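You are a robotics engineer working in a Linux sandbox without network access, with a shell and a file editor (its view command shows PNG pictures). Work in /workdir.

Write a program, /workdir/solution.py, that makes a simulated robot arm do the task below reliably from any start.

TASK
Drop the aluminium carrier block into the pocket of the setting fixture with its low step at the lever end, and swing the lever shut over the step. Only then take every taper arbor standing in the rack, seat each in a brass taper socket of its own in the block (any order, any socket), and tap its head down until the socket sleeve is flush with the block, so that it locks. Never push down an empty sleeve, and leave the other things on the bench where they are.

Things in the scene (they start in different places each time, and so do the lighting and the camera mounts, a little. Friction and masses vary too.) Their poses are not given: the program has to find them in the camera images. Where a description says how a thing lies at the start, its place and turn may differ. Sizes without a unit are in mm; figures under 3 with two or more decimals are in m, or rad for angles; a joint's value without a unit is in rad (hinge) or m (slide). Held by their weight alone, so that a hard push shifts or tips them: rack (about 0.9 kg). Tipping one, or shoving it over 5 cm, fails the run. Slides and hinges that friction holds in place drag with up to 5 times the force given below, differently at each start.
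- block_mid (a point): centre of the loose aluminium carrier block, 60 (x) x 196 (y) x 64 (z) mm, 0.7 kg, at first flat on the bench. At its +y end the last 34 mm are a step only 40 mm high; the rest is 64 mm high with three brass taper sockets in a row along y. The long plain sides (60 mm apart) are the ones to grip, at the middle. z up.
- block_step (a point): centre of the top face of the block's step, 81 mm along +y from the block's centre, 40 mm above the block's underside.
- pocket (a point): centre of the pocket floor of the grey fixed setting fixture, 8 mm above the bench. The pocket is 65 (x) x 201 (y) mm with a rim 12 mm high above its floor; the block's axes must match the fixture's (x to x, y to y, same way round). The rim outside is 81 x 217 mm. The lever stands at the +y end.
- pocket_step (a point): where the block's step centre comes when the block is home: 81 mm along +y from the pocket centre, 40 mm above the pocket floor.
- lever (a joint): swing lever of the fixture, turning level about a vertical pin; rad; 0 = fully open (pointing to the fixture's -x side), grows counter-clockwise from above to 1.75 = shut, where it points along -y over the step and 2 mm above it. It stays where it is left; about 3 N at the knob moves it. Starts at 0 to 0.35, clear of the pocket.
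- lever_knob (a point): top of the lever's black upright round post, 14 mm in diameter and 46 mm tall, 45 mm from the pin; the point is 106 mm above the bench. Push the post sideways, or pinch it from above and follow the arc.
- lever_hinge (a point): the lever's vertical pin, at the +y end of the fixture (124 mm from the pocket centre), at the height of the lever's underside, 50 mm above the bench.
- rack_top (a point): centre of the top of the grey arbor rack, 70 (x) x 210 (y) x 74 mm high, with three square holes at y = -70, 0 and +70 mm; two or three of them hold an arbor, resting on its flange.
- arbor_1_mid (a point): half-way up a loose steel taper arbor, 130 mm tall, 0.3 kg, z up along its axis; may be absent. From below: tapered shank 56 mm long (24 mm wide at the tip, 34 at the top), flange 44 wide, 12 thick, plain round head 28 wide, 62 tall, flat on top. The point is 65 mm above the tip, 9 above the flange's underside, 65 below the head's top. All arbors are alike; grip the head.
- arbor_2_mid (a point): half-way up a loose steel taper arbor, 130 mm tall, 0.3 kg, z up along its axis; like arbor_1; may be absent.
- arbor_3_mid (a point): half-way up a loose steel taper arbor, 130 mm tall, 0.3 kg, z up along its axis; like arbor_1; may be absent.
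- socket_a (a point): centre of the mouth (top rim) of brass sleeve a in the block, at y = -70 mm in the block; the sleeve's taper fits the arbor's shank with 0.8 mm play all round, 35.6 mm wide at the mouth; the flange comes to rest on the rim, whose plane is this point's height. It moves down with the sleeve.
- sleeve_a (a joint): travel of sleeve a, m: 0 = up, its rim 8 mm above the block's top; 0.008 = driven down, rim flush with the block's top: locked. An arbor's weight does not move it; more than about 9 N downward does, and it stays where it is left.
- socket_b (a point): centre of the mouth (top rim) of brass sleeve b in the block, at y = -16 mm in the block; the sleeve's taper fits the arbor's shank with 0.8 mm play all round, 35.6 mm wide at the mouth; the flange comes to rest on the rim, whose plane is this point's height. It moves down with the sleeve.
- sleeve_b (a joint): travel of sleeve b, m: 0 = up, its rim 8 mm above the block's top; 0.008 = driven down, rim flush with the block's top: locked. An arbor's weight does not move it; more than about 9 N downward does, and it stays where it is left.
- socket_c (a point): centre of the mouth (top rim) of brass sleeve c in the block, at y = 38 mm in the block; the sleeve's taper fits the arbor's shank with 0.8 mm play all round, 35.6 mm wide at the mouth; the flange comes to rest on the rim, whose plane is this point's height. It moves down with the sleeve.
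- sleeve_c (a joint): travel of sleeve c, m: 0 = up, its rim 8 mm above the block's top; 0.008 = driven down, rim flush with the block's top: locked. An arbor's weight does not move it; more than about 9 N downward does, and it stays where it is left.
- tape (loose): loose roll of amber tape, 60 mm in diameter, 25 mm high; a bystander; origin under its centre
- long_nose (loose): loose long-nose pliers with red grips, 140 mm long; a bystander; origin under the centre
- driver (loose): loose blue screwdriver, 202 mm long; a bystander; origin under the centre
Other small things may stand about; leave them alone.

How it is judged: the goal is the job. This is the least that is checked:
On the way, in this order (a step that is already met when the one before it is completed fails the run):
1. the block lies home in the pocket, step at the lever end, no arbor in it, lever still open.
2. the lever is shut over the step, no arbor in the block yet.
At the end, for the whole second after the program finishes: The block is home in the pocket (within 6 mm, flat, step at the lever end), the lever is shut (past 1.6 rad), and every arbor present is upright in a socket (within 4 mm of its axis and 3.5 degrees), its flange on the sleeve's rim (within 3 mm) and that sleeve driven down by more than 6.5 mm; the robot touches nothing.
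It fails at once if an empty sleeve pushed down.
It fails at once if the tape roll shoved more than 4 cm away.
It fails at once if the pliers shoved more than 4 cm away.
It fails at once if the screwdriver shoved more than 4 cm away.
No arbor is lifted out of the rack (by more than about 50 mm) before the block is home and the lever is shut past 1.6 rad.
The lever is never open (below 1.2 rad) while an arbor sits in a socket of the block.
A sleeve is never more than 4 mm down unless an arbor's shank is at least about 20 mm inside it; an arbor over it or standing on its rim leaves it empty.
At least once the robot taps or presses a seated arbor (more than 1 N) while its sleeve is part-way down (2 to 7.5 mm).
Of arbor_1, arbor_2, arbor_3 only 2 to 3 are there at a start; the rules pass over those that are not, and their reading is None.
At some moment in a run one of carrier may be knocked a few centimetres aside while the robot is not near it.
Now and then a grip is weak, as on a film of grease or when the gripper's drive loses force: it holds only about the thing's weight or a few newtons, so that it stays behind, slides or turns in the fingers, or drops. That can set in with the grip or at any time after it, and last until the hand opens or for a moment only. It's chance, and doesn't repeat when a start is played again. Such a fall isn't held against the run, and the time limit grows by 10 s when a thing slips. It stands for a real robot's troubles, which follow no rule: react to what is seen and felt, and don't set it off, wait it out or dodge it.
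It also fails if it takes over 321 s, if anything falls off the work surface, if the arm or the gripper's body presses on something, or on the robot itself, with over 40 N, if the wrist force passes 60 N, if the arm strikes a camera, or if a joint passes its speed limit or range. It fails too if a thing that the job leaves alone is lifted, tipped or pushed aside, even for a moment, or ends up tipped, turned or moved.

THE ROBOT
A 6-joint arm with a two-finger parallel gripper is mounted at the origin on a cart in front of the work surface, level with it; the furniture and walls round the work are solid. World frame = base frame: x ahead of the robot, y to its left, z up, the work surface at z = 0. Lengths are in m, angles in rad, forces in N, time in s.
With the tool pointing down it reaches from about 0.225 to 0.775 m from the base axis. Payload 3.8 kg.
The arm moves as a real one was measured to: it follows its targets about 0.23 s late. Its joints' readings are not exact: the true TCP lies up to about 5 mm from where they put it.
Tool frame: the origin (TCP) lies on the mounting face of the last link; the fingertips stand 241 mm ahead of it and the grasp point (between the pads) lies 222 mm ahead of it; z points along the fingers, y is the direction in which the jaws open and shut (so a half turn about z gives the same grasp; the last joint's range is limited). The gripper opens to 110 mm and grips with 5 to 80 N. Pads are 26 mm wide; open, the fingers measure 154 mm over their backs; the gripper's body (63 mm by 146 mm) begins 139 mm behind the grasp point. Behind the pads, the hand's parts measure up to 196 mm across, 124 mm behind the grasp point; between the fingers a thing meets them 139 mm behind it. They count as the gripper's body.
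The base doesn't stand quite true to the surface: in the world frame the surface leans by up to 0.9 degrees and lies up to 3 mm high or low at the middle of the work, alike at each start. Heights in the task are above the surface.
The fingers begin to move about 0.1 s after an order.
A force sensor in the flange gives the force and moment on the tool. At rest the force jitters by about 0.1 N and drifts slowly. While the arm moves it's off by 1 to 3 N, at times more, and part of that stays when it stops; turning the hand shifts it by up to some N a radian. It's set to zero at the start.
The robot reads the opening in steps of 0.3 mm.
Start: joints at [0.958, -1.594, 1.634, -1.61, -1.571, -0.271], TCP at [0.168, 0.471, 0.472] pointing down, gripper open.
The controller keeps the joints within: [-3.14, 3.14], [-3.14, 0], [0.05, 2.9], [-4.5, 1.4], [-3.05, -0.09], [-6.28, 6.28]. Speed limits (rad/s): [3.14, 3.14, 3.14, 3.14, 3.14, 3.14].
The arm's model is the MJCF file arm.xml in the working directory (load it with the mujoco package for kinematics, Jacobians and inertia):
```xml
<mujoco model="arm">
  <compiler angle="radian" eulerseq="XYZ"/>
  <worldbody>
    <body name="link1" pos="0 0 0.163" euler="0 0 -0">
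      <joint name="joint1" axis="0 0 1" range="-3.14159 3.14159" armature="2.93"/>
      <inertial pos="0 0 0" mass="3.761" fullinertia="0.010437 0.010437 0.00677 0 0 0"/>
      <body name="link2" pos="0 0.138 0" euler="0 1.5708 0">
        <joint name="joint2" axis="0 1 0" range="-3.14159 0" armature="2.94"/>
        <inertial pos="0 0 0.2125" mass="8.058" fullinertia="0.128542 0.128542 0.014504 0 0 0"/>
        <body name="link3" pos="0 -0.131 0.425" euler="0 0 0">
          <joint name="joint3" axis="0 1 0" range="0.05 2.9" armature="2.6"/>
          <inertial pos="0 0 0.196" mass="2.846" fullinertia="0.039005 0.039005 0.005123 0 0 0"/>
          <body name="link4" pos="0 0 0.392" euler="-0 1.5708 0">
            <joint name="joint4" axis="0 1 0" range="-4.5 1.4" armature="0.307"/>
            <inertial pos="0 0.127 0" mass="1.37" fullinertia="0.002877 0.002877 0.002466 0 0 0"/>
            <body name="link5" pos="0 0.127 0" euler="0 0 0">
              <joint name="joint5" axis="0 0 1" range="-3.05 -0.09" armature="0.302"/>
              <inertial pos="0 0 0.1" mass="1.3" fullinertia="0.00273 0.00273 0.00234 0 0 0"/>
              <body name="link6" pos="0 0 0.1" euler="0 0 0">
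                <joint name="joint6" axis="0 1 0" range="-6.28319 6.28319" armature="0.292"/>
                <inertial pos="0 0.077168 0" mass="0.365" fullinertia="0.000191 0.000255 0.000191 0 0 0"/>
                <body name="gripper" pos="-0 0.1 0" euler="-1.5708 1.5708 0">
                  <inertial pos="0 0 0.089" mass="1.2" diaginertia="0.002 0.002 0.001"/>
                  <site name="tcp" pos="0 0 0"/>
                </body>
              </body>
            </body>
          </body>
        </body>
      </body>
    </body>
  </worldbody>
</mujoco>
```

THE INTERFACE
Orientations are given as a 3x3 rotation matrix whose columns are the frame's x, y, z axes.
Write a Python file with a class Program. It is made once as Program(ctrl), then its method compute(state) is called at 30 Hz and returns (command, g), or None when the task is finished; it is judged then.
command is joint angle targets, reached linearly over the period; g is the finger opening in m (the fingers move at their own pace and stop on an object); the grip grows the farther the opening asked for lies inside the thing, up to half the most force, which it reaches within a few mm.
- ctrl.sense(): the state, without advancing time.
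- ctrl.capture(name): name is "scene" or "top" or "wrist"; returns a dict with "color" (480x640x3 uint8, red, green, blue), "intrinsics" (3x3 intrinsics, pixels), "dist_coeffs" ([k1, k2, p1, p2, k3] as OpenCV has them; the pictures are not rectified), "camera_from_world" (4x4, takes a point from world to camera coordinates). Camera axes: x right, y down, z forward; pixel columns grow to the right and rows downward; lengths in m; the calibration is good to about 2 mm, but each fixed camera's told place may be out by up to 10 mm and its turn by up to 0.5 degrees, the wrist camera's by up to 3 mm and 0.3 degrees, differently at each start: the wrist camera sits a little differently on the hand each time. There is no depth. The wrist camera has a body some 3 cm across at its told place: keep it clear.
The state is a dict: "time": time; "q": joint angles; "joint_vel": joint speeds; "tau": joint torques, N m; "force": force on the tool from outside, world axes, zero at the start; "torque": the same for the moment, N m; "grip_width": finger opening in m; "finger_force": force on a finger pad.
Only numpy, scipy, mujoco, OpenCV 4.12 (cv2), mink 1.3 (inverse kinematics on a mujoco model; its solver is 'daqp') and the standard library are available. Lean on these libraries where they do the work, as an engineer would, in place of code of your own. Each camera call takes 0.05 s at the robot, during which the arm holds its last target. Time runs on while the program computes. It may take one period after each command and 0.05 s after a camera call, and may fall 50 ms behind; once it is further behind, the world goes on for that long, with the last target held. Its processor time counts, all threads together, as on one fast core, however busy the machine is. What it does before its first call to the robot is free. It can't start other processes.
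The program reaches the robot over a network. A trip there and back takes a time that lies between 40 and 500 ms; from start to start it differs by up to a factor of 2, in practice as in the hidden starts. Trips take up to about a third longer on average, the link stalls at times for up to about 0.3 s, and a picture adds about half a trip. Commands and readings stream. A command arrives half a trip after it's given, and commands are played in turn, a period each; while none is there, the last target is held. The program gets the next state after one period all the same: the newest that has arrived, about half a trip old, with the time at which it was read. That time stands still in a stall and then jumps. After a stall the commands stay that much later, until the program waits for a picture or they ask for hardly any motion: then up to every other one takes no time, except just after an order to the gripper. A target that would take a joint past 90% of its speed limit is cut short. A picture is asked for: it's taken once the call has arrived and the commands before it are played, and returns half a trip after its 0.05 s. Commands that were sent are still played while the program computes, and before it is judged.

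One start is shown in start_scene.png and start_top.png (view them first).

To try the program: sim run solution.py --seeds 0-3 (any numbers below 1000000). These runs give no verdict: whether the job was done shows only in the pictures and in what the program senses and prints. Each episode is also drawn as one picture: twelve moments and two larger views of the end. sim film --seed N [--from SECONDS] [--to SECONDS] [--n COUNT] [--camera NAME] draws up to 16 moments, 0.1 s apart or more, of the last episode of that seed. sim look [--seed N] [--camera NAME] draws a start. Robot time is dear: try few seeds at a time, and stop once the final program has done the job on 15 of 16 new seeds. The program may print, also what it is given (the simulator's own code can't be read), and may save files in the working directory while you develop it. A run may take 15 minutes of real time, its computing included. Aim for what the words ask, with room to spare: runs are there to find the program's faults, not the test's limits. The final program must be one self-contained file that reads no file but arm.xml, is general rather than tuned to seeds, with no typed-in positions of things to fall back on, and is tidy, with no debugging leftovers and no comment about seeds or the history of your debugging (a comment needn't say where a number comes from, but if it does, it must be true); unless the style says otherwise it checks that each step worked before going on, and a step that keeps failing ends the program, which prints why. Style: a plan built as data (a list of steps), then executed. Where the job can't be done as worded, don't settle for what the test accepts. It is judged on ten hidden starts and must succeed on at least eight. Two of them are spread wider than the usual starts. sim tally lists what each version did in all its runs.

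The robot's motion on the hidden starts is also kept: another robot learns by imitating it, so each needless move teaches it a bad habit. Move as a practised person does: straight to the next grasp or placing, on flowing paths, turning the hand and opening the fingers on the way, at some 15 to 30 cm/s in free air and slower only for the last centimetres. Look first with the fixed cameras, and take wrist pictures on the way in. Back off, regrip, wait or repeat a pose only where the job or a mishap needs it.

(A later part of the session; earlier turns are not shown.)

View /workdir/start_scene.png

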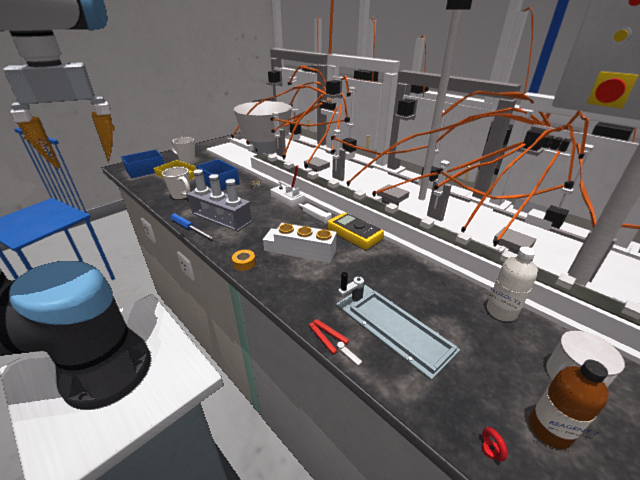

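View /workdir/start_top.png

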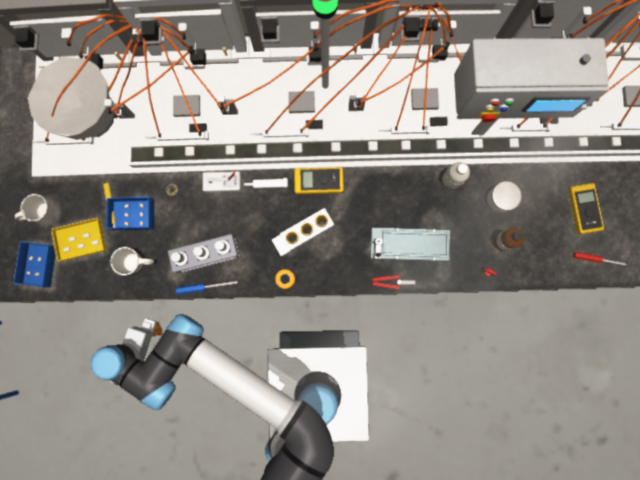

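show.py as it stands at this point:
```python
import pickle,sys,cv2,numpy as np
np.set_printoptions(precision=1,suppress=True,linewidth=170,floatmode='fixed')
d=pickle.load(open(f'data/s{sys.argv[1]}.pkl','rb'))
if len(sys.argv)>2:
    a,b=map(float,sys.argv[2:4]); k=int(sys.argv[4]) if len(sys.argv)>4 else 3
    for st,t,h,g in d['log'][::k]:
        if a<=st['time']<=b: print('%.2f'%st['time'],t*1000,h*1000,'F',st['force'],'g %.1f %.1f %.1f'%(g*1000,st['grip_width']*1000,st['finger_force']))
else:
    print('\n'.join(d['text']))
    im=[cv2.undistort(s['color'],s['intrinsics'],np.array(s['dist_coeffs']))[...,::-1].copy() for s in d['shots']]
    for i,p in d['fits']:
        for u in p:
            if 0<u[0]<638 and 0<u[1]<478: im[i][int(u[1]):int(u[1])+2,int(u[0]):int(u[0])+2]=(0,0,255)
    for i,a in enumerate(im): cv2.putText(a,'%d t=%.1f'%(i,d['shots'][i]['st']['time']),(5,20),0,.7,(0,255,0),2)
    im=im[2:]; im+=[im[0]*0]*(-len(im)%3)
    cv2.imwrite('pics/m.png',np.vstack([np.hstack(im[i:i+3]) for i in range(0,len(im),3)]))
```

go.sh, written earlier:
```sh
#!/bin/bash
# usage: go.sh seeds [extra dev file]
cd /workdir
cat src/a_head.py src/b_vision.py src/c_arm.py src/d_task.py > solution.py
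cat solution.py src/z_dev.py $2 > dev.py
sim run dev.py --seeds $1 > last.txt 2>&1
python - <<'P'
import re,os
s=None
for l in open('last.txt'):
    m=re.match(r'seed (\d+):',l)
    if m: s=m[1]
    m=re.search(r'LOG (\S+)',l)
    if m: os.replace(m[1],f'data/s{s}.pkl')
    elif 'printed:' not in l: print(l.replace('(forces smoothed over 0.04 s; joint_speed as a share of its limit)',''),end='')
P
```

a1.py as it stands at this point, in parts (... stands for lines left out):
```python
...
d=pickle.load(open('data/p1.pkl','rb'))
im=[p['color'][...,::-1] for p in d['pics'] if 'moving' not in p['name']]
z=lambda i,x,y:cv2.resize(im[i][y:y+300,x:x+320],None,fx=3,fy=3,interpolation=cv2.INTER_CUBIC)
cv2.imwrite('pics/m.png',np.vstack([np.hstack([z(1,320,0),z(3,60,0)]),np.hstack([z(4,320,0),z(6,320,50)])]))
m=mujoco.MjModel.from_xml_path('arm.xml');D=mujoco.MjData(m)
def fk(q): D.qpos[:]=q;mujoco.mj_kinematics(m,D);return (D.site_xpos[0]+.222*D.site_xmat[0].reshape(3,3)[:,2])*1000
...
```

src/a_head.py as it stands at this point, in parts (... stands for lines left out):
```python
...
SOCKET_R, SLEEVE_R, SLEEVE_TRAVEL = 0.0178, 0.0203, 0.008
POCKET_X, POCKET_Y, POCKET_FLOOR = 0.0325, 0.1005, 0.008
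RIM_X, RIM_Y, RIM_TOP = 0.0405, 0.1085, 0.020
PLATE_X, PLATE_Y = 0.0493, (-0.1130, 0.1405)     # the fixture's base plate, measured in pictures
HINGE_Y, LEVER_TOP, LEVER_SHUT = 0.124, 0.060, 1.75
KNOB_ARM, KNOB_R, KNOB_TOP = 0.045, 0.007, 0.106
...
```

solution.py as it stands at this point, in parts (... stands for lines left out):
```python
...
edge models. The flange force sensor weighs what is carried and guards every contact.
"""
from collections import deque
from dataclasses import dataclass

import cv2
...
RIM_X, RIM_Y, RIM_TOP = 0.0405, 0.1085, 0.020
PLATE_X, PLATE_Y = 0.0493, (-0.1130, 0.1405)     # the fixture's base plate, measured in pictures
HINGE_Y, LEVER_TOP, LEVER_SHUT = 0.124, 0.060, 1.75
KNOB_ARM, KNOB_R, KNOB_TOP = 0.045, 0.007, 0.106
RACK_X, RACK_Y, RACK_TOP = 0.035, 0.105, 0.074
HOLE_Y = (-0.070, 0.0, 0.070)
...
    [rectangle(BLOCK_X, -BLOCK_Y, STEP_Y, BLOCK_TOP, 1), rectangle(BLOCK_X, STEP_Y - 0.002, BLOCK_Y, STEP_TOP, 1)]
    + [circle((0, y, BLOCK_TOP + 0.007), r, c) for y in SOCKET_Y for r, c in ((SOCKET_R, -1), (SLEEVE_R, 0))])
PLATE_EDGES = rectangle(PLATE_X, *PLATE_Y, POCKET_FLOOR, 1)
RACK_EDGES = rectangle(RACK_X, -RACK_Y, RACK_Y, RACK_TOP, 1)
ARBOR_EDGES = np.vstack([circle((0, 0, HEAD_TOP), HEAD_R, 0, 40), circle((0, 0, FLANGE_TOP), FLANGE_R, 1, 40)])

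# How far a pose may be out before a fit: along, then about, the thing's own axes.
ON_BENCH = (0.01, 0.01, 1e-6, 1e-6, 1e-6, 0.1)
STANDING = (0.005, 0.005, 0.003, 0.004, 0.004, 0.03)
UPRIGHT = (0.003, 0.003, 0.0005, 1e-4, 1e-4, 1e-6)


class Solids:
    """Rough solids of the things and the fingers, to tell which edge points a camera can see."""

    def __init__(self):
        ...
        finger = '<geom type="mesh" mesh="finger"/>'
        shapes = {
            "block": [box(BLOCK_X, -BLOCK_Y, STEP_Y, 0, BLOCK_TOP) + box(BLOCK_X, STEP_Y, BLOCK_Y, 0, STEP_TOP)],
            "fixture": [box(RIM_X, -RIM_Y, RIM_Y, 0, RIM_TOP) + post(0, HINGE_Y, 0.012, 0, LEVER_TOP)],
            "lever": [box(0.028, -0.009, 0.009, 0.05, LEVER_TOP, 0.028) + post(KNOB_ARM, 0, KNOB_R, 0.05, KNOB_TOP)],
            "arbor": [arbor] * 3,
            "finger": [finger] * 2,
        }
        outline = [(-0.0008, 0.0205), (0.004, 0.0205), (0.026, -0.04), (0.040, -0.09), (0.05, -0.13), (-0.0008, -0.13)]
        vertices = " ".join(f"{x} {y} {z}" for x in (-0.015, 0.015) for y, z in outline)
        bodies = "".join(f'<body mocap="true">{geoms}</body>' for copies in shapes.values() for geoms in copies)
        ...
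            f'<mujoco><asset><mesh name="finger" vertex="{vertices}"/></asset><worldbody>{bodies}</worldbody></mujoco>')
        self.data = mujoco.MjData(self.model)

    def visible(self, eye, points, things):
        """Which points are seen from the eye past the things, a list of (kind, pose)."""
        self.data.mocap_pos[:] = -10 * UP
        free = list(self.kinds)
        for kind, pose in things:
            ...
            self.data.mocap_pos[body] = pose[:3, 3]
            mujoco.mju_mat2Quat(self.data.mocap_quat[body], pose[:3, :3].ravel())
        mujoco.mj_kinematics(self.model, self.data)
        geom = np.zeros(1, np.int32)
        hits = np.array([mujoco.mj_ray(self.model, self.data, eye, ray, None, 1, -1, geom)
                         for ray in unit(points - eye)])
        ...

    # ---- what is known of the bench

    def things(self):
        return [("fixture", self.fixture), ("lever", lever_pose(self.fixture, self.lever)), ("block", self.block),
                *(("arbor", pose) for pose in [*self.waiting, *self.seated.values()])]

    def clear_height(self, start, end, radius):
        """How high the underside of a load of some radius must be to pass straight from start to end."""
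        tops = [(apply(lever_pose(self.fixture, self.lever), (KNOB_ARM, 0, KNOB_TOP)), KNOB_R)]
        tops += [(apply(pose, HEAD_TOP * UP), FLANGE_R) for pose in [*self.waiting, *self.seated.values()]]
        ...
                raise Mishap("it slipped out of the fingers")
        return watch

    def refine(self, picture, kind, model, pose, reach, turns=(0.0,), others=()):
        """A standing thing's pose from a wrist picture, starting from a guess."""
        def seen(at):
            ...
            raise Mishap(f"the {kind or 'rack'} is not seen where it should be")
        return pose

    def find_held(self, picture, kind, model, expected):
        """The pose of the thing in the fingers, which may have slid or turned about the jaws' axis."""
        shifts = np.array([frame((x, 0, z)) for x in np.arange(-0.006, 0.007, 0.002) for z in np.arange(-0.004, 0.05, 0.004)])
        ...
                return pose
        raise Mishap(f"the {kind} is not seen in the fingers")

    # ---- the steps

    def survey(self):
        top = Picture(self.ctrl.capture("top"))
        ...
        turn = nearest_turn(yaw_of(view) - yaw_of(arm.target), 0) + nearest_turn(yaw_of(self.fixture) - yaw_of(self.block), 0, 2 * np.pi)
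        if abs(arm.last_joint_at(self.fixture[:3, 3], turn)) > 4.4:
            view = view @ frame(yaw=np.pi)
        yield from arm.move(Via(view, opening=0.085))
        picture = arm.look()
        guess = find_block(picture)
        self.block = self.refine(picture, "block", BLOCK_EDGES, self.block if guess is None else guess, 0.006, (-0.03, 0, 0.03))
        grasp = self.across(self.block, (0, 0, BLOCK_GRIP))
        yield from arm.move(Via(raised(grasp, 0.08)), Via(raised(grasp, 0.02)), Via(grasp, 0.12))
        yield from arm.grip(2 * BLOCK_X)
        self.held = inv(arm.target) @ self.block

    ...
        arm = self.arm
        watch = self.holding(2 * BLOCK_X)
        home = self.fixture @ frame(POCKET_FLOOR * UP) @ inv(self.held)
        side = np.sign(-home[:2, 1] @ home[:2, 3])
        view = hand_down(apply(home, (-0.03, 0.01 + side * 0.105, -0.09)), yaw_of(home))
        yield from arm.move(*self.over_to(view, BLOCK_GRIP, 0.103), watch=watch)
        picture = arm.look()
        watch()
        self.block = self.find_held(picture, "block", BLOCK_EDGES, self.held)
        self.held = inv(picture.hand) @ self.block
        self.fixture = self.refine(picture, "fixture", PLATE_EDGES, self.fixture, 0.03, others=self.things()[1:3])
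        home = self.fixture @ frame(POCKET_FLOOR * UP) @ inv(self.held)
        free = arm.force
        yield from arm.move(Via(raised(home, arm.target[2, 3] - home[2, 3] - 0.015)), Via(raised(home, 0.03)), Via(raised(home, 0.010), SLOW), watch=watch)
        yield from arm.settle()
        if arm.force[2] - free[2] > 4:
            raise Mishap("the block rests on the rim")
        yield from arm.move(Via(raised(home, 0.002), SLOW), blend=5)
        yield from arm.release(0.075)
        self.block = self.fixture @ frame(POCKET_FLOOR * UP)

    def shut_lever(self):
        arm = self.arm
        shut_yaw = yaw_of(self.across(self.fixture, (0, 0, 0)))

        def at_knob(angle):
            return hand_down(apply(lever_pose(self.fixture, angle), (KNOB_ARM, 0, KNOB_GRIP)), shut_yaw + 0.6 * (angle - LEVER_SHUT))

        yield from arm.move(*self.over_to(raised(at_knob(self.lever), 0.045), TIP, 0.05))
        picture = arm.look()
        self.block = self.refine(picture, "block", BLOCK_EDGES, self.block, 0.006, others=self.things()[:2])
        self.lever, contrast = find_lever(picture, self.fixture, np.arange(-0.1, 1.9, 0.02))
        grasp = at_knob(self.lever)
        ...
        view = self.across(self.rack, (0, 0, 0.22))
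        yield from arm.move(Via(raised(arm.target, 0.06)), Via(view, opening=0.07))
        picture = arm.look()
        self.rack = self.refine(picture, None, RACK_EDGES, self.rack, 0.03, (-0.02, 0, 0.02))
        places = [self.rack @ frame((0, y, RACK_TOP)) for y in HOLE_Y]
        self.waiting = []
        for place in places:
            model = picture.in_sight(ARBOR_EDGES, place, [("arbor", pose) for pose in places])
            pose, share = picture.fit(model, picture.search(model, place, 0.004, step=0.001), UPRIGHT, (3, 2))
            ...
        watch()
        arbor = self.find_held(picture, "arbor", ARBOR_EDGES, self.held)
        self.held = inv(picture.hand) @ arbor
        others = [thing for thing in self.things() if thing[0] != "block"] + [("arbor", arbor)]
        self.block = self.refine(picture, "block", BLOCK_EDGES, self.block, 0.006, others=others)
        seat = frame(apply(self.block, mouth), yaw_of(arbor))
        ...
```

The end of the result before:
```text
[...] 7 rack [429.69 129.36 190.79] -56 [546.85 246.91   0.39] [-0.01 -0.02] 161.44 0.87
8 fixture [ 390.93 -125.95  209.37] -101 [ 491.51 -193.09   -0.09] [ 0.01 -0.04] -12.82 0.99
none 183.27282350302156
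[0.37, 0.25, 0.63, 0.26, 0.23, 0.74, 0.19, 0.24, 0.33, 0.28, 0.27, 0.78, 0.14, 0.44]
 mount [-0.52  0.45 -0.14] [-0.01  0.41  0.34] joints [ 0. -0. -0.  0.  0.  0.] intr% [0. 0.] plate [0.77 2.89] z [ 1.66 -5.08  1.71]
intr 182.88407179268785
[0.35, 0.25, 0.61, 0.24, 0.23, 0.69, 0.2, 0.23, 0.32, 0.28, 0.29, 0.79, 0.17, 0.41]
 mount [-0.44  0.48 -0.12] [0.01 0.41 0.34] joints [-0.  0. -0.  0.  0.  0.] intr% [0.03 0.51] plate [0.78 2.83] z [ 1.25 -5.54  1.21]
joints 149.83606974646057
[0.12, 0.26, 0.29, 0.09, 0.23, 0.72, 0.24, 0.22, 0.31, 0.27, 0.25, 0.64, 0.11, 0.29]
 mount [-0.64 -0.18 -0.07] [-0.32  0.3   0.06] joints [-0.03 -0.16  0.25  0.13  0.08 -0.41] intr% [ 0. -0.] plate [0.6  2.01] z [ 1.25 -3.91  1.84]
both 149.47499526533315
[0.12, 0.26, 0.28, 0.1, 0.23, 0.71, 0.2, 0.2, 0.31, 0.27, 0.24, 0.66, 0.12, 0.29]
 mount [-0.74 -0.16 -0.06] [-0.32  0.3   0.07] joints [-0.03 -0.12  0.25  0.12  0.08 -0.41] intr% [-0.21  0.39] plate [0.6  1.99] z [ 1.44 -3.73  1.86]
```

```bash
cd /workdir; sed -i 's/0.0493, (-0.1130, 0.1405)/0.0499, (-0.1120, 0.1438)/' src/a_head.py; sed -i "s/for name,jo,intr in .*/for name,jo,intr in (('joints',.01,1e-9),):/" t6.py; cat >> t6.py <<'E'
pl=[]
F=O[1][2]@frame(z[6:9],rotvec=z[9:12])
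print(F[:3,3]*1000,np.degrees(F[:2,2]))
for sh,h,y0 in [(e['shots'][3],h,.115) for h in (.008,.02,.064)]+[(d['pics'][5],.008,.115),(d['pics'][7],.008,.115),(d['pics'][5],.064,.115)]+[(d['pics'][i],.02,-.1) for i in (9,13,15)]:
    p=Picture(sh,C,M,.1); q=least_squares(lambda q:(fk(q)-p.hand).ravel(),sh['st']['q']).x
    p=Picture(dict(sh,camera_from_world=M@frame(z[18:21],rotvec=z[21:24])@inv(fk(q+z[24:30]))))
    a=p.plan_view(p.color,F@frame((0,y0,h)),(601,401),.0002)[0][...,::-1].astype(np.uint8).copy()
    for x in (-50,-40.5,-32.5,0,32.5,40.5,50): a[::6,int(300+5*x)]=(0,0,255)
    for y in (-112,-108.5,-100.5,100.5,108.5,124,143.8):
        v=int(200+5*(y-y0*1000))
        if 0<=v<400: a[v,::6]=(0,0,255)
    cv2.circle(a,(300,int(200+5*(124-y0*1000))),60,(0,255,0))
    pl.append(a[::-1])
cv2.imwrite('pics/m.png',np.vstack([np.hstack(pl[i:i+3]) for i in (0,3,6)]))
E
python t6.py
```

View /workdir/pics/m.png

```text
0 rack [480.64 354.66 189.98] -168 [544.78 249.69   2.38] [-0.04 -0.29] 161.39 0.98
1 block [547.33  39.72 189.98] -151 [430.94 121.31   3.31] [0.16 0.01] 34.51 0.89
1 fixture [547.33  39.72 189.98] -151 [ 492.21 -191.6    -0.24] [0.48 0.25] -12.74 0.95
1 rack [547.33  39.72 189.98] -151 [546.35 248.76   2.22] [ 0.52 -0.3 ] 161.39 0.9
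2 block [547.37  39.67 119.99] -61 [430.63 121.61   2.42] [ 0.22 -0.35] 34.37 0.96
2 fixture [547.37  39.67 119.99] -61 [ 491.83 -190.95   -0.16] [ 0.24 -0.27] -12.73 0.94
3 fixture [ 401.26 -316.07  139.98] -90 [ 493.12 -196.14   -5.07] [ 0.83 -0.05] -12.92 0.98
4 fixture [ 511.09 -296.15  139.98] -90 [ 492.91 -195.09   -4.61] [ 1.19 -0.11] -12.87 1.0
5 fixture [ 511.25 -316.09  139.98] 0 [ 493.9  -195.51   -5.08] [ 0.49 -0.14] -12.85 0.92
6 fixture [ 431.23 -316.08  139.98] 90 [ 493.97 -194.32   -4.17] [ 0.38 -0.59] -12.88 0.95
7 block [429.69 129.36 190.79] -56 [429.65 120.07   2.59] [ 0.54 -0.03] 34.32 0.97
7 fixture [429.69 129.36 190.79] -56 [ 491.57 -195.05   -0.19] [ 0.19 -0.21] -12.67 0.93
7 rack [429.69 129.36 190.79] -56 [546.85 246.91   0.39] [-0.01 -0.02] 161.44 0.87
8 fixture [ 390.93 -125.95  209.37] -101 [ 490.43 -196.21   -0.61] [ 0.05 -0.03] -12.83 0.99
joints 148.8713420555025
[0.12, 0.25, 0.29, 0.09, 0.22, 0.71, 0.23, 0.21, 0.31, 0.28, 0.24, 0.65, 0.11, 0.3]
 mount [-0.64 -0.17 -0.07] [-0.32  0.3   0.06] joints [-0.02 -0.17  0.25  0.12  0.08 -0.4 ] intr% [-0.  0.] plate [ 0.01 -0.27] z [ 1.31 -3.85  1.92]
[ 491.06 -192.39   -3.85] [ 1.25 -0.22]
```

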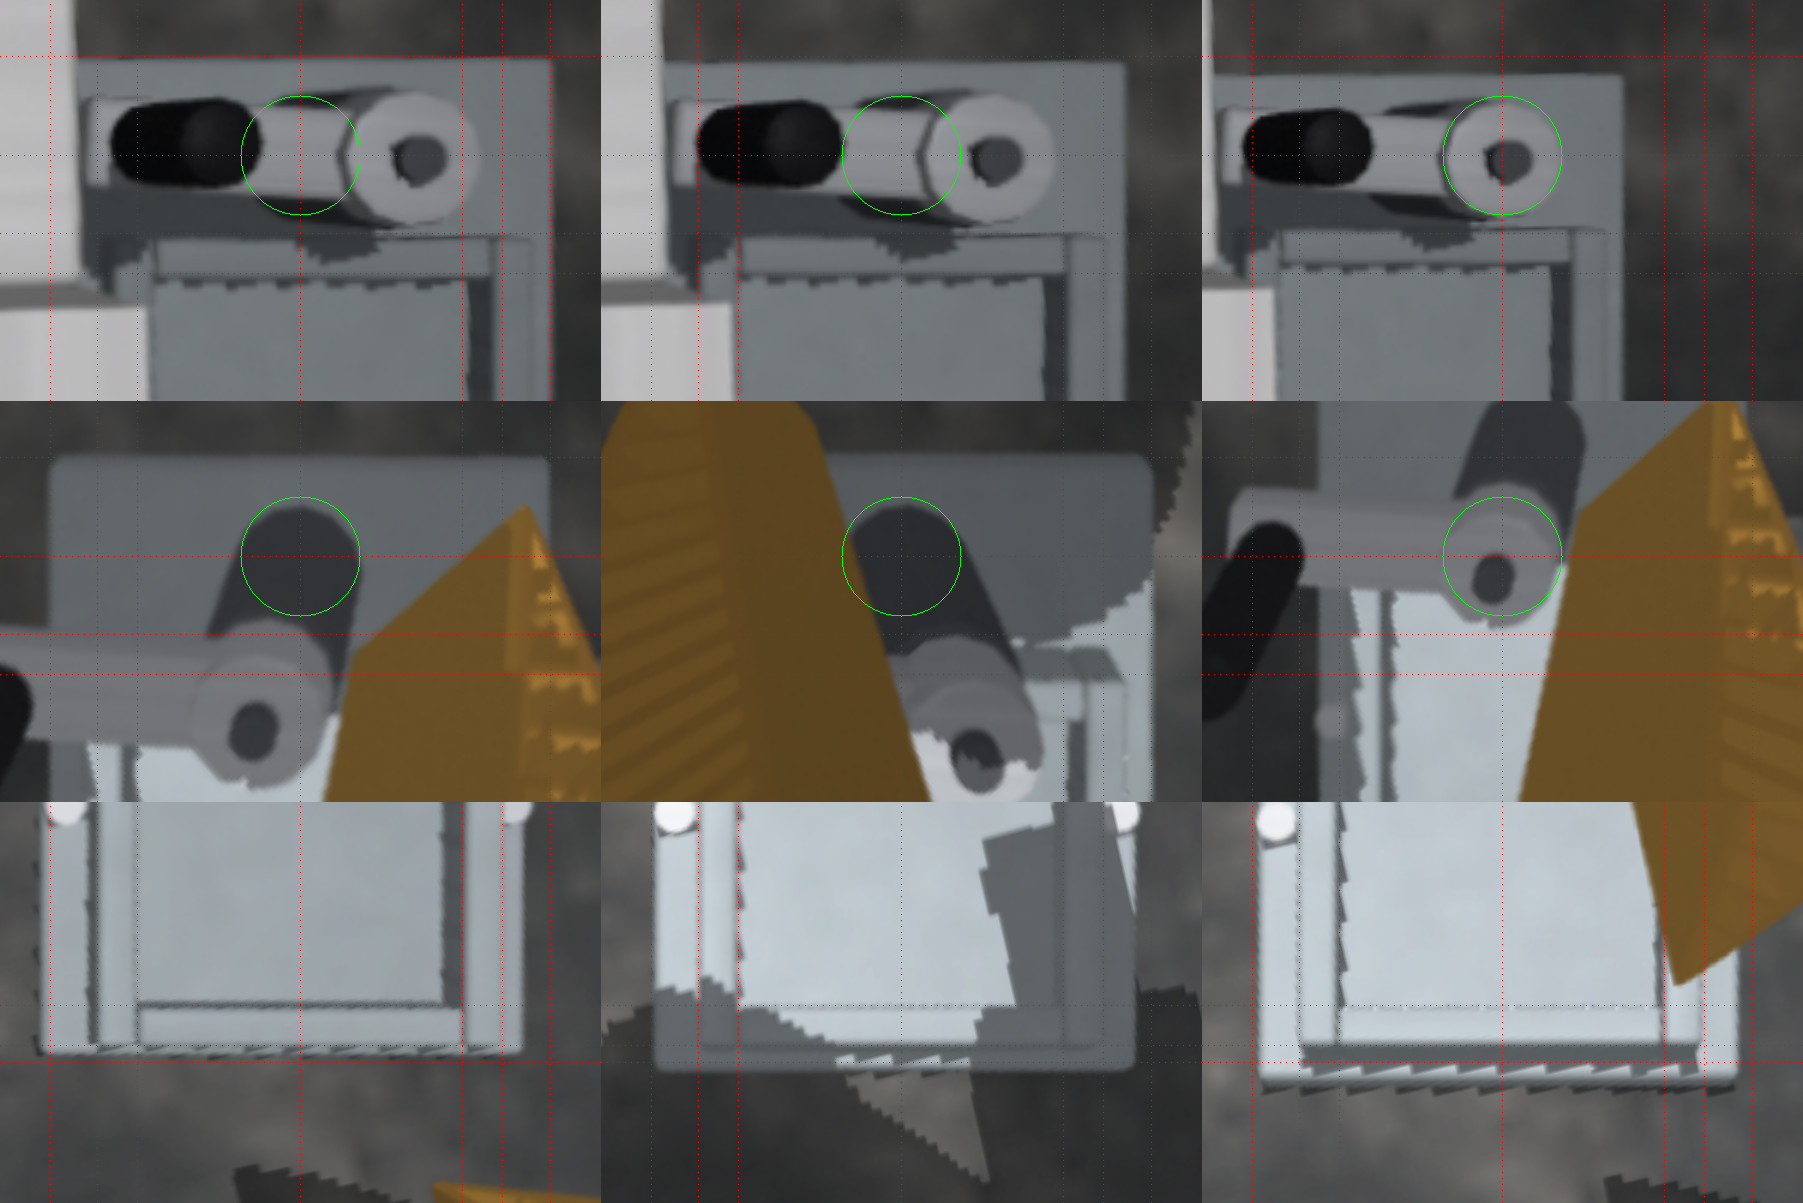

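```bash
cd /workdir; cat > ed.py <<'E'
def edit(f,*pairs):
    f='src/'+f+'.py'; s=open(f).read()
    for a,b in pairs:
        if isinstance(a,tuple):
            i=s.index(a[0]); j=s.index(a[1],i) if a[1] else len(s); s=s[:i]+b+s[j:]
        else:
            assert s.count(a)==1,(s.count(a),a); s=s.replace(a,b)
    open(f,'w').write(s)
E
python - <<'E'
from ed import edit
edit('a_head',("0.0499, (-0.1120, 0.1438)","0.0497, (-0.1117, 0.1437)"),("KNOB_ARM, KNOB_R","POST_R, HUB_R, HUB_TOP = 0.011, 0.012, 0.064     # the lever's post and hub, measured in pictures\nKNOB_ARM, KNOB_R"))
edit('b_vision',
("RACK_EDGES =","FIXTURE_EDGES = np.vstack([PLATE_EDGES, circle((0, HINGE_Y, POCKET_FLOOR), POST_R, -1, 40),\n                           circle((0, HINGE_Y, HUB_TOP), HUB_R, 0, 40)])\nRACK_EDGES ="),
("STANDING = (0.005, 0.005, 0.003, 0.004, 0.004, 0.03)","STANDING = (0.005, 0.005, 0.004, 0.006, 0.006, 0.03)\nKNOWN = (0.0015, 0.0015, 0.0003, 1e-4, 1e-4, 0.003)"),
("to tell which edge points a camera can see","to tell what a camera sees and where fingers fit"),
("""[box(RIM_X, -RIM_Y, RIM_Y, 0, RIM_TOP) + post(0, HINGE_Y, 0.012, 0, LEVER_TOP)],""","""[box(RIM_X, -RIM_Y, RIM_Y, 0, RIM_TOP) + post(0, HINGE_Y, POST_R, 0, HUB_TOP)],
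            "rack": [box(RACK_X, -RACK_Y, RACK_Y, 0, RACK_TOP)],"""),
(("        outline = [","        vertices"),"        outline = [(-0.0008, 0.0205), (0.004, 0.0205), (0.028, -0.034), (0.043, -0.124), (-0.0008, -0.124)]\n"),
(("    def visible(","        self.data.mocap_pos[:]"),'''    def arrange(self, things):
        """Set out the things, a list of (kind, pose), and put the other solids away."""
'''),
("""        geom = np.zeros(1""",'''
    def room(self, hand, opening, things):
        """The least distance between the fingers and the things, up to 2 cm."""
        self.arrange([*things, *fingers_at(hand, opening)])
        *others, left, right = range(self.model.ngeom)
        return min(mujoco.mj_geomDistance(self.model, self.data, finger, other, 0.02, None)
                   for finger in (left, right) for other in others)

    def visible(self, eye, points, things):
        """Which points are seen from the eye past the things."""
        self.arrange(things)
        geom = np.zeros(1'''),
("class Solids:",'''def fingers_at(hand, opening):
    return [("finger", hand @ frame(yaw=turn) @ frame((0, opening / 2, 0))) for turn in (0, np.pi)]


class Solids:'''),
(("""            self.fingers = [("finger\"""","\n\n    def project"),"            self.fingers = fingers_at(self.hand, opening)"))
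edit('d_task',
("""("block", self.block),
""","""("block", self.block),
                ("rack", self.rack),
"""),
("    def things(self):\n        return [","    def things(self, but=None):\n        known = ["),
("*self.seated.values()])]\n\n    def clear","*self.seated.values()])]\n        return [(kind, pose) for kind, pose in known if kind != but]\n\n    def clear"),
(("    def refine(","    def find_held"),'''    def refine(self, picture, kind, model, pose, reach, spread=STANDING, held=()):
        """A standing thing's pose from a wrist picture, searched for within some reach of a guess."""
        def seen(at):
            return picture.in_sight(model, at, [*self.things(but=kind), (kind, at), *held])

        if reach:
            pose = picture.search(seen(pose), pose, reach, (-0.02, 0, 0.02))
        pose, share = picture.fit(seen(pose), pose, spread)
        if share < 0.5:
            raise Mishap(f"the {kind} is not seen where it should be")
        return pose

'''),
(("        self.block = self.refine(picture, \"block\", BLOCK_EDGES, self.block if","        yield from arm.grip(2 * BLOCK_X)"),'''        self.block = self.refine(picture, "block", BLOCK_EDGES, self.block if guess is None else guess, 0.006)
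        if norm((self.rack - self.block)[:2, 3]) < 0.22:
            with suppress(Mishap):
                self.locate_rack(picture)
        grips = [(self.across(self.block, (0, shift, height)), opening)
                 for shift in (0, -0.012, 0.012, -0.024) for height in (BLOCK_GRIP, 0.050, 0.060) for opening in (0.076, 0.067)]
        grasp, opening = max(grips, key=lambda grip: min(SOLIDS.room(*grip, self.things(but="block")), 0.002))
        yield from arm.move(Via(raised(grasp, 0.11), opening=opening), Via(raised(grasp, 0.02)), Via(grasp, 0.12))
'''),
("Via(view, opening=0.085)","Via(view, opening=0.09)"),
("    # ---- the steps\n",'''    def locate_rack(self, picture):
        self.rack = self.refine(picture, "rack", RACK_EDGES, self.rack, 0.026)
        self.waiting = [self.rack @ frame((0, y, RACK_TOP)) for y in HOLE_Y]

    # ---- the steps
'''),
(("        side = np.sign(","    def shut_lever"),'''        side = np.sign(-home[:2, 1] @ home[:2, 3])
        view = frame(np.mean(PLATE_Y) * self.fixture[:3, 1]) @ home @ frame((-0.035, 0.014 + side * 0.125, -0.085))
        yield from arm.move(*self.over_to(view, self.held[2, 3], 0.103), watch=watch)
        picture = arm.look()
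        watch()
        self.block = self.find_held(picture, "block", BLOCK_EDGES, self.held)
        self.held = inv(picture.hand) @ self.block
        self.fixture = self.refine(picture, "fixture", FIXTURE_EDGES, self.fixture, 0.026)
        home = self.fixture @ frame(POCKET_FLOOR * UP) @ inv(self.held)
        yield from arm.move(*self.over_to(home, self.held[2, 3], 0.103), Via(raised(home, 0.024)), watch=watch)
        picture = arm.look()
        self.block = self.find_held(picture, "block", BLOCK_EDGES, self.held)
        self.held = inv(picture.hand) @ self.block
        self.fixture = self.refine(picture, "fixture", FIXTURE_EDGES, self.fixture, 0, KNOWN)
        home = self.fixture @ frame(POCKET_FLOOR * UP) @ inv(self.held)
        free = arm.force
        yield from arm.move(Via(raised(home, 0.018), SLOW), Via(raised(home, 0.003), 0.04), blend=4)
        yield from arm.settle(0.002)
        if arm.force[2] - free[2] > 14:
            raise Mishap("the block rests on the rim")
        yield from arm.release(0.072)
        self.block = self.fixture @ frame(POCKET_FLOOR * UP)

'''),
(", 0.006, others=self.things()[:2])",", 0.006)\n        self.fixture = self.refine(picture, \"fixture\", FIXTURE_EDGES, self.fixture, 0, KNOWN)"),
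(("        self.rack = self.refine(picture, None","        for place in"),"        self.locate_rack(picture)\n        places, self.waiting = self.waiting, []\n"),
(("        others = [thing for","        seat = "),"""        self.block = self.refine(picture, "block", BLOCK_EDGES, self.block, 0.006, held=[("arbor", arbor)])\n"""))
edit('a_head',("from dataclasses","from contextlib import suppress\nfrom dataclasses"))
E
time ./go.sh 0 once.py; python show.py 0 | tail -n +14
```

View /workdir/pics/m.png

```text
seed 0: ran (51.69 s, 0.28 s of it while the program computed)
  peaks : {'wrist_N': 49.13, 'joint_speed': 0.61}
     50.4 s  withdraw: done
seed 0 drawn, picture: /workdir/pics/film_5_0.png
1 run
      fit pic2 n=56 share=1.00 [546.8 246.8   0.3] tilt [-0.  0.] yaw 161.4  | hand [ -32.7 -162.7  190.4] tilt [-0.  0.] yaw 142.3
  4.0 s  grasp the block: done
      fit pic3 n=250 share=0.88 [ 372.2 -102.5  168.8] tilt [0.2 0.3] yaw -11.3  | hand [-0.3  0.  41. ] tilt [-0.1 -0.1] yaw -89.9
      fit pic3 n=171 share=0.84 [ 491.4 -196.5   -2.4] tilt [0.3 0. ] yaw -12.9  | hand [  68.  -135.3  212.4] tilt [ 0.1 -0.3] yaw -88.4
      fit pic4 n=251 share=0.91 [ 490.5 -196.1   36.3] tilt [0.6 0.1] yaw -12.9  | hand [ 0.   0.  41.2] tilt [-0.3 -0.1] yaw -89.9
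      fit pic4 n=77 share=0.87 [ 492.4 -196.2   -2.5] tilt [0.3 0. ] yaw -12.8  | hand [-0.3 -2.2 80. ] tilt [-0.2  0.1] yaw -90.0
  8.5 s  drop the block into the pocket: done
      fit pic5 n=132 share=0.93 [ 491.1 -195.2    7.8] tilt [0.3 0.1] yaw -12.8  | hand [  42.  -117.7  139.7] tilt [-0.3 -0.1] yaw -141.2
      fit pic5 n=181 share=0.80 [ 491.7 -194.7   -2.4] tilt [0.3 0. ] yaw -12.8  | hand [  41.2 -117.5  149.9] tilt [-0.3 -0.1] yaw -141.2
      lever 0.16 1.89
      lever 1.64 1.68
 12.4 s  shut the lever: done
      fit pic7 n=156 share=0.99 [545.3 248.9   2.3] tilt [ 0.1 -0. ] yaw 161.4  | hand [ -7.3   3.7 217.2] tilt [-0.  -0.1] yaw 90.1
      fit pic7 n=80 share=0.66 [567.8 315.8  76.2] tilt [ 0.1 -0. ] yaw 161.4  | hand [-77.8   3.5 143.3] tilt [-0.  -0.1] yaw 90.1
      fit pic7 n=69 share=0.14 [541.2 248.5  76.3] tilt [ 0.1 -0. ] yaw 161.4  | hand [ -5.6   7.4 143.1] tilt [-0.  -0.1] yaw 90.1
      fit pic7 n=70 share=0.63 [523.  183.7  76.3] tilt [ 0.1 -0. ] yaw 161.4  | hand [ 61.6   4.1 143.1] tilt [-0.  -0.1] yaw 90.1
 14.5 s  find the arbors: done
 15.9 s  grasp arbor 1: done
      fit pic8 n=39 share=1.00 [ 476.5 -258.2  176.6] tilt [ 0.  -0.4] yaw 167.1  | hand [ 1.6 -0.2 44.6] tilt [ 0.4 -0.1] yaw 90.0
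      fit pic8 n=256 share=0.81 [ 491.7 -196.1    7. ] tilt [0.3 0. ] yaw -12.7  | hand [-62.3  -1.2 214.3] tilt [-0.1 -0.2] yaw -90.2
 19.9 s  seat arbor 1: done
 30.9 s  tap arbor 1 down: done
 34.4 s  grasp arbor 2: done
      fit pic9 n=39 share=0.82 [ 489.5 -205.4  178.7] tilt [ 0.1 -0.3] yaw 167.1  | hand [ 0.5 -0.  42.5] tilt [ 0.3 -0.1] yaw 90.0
      fit pic9 n=202 share=0.89 [ 491.5 -196.3    6.8] tilt [0.3 0.2] yaw -12.8  | hand [ -8.8  -0.  214.4] tilt [-0.2 -0.2] yaw -90.1
 38.8 s  seat arbor 2: done
 49.5 s  tap arbor 2 down: done
 50.4 s  withdraw: done

real	3m46.671s
user	0m0.124s
sys	0m0.035s
```

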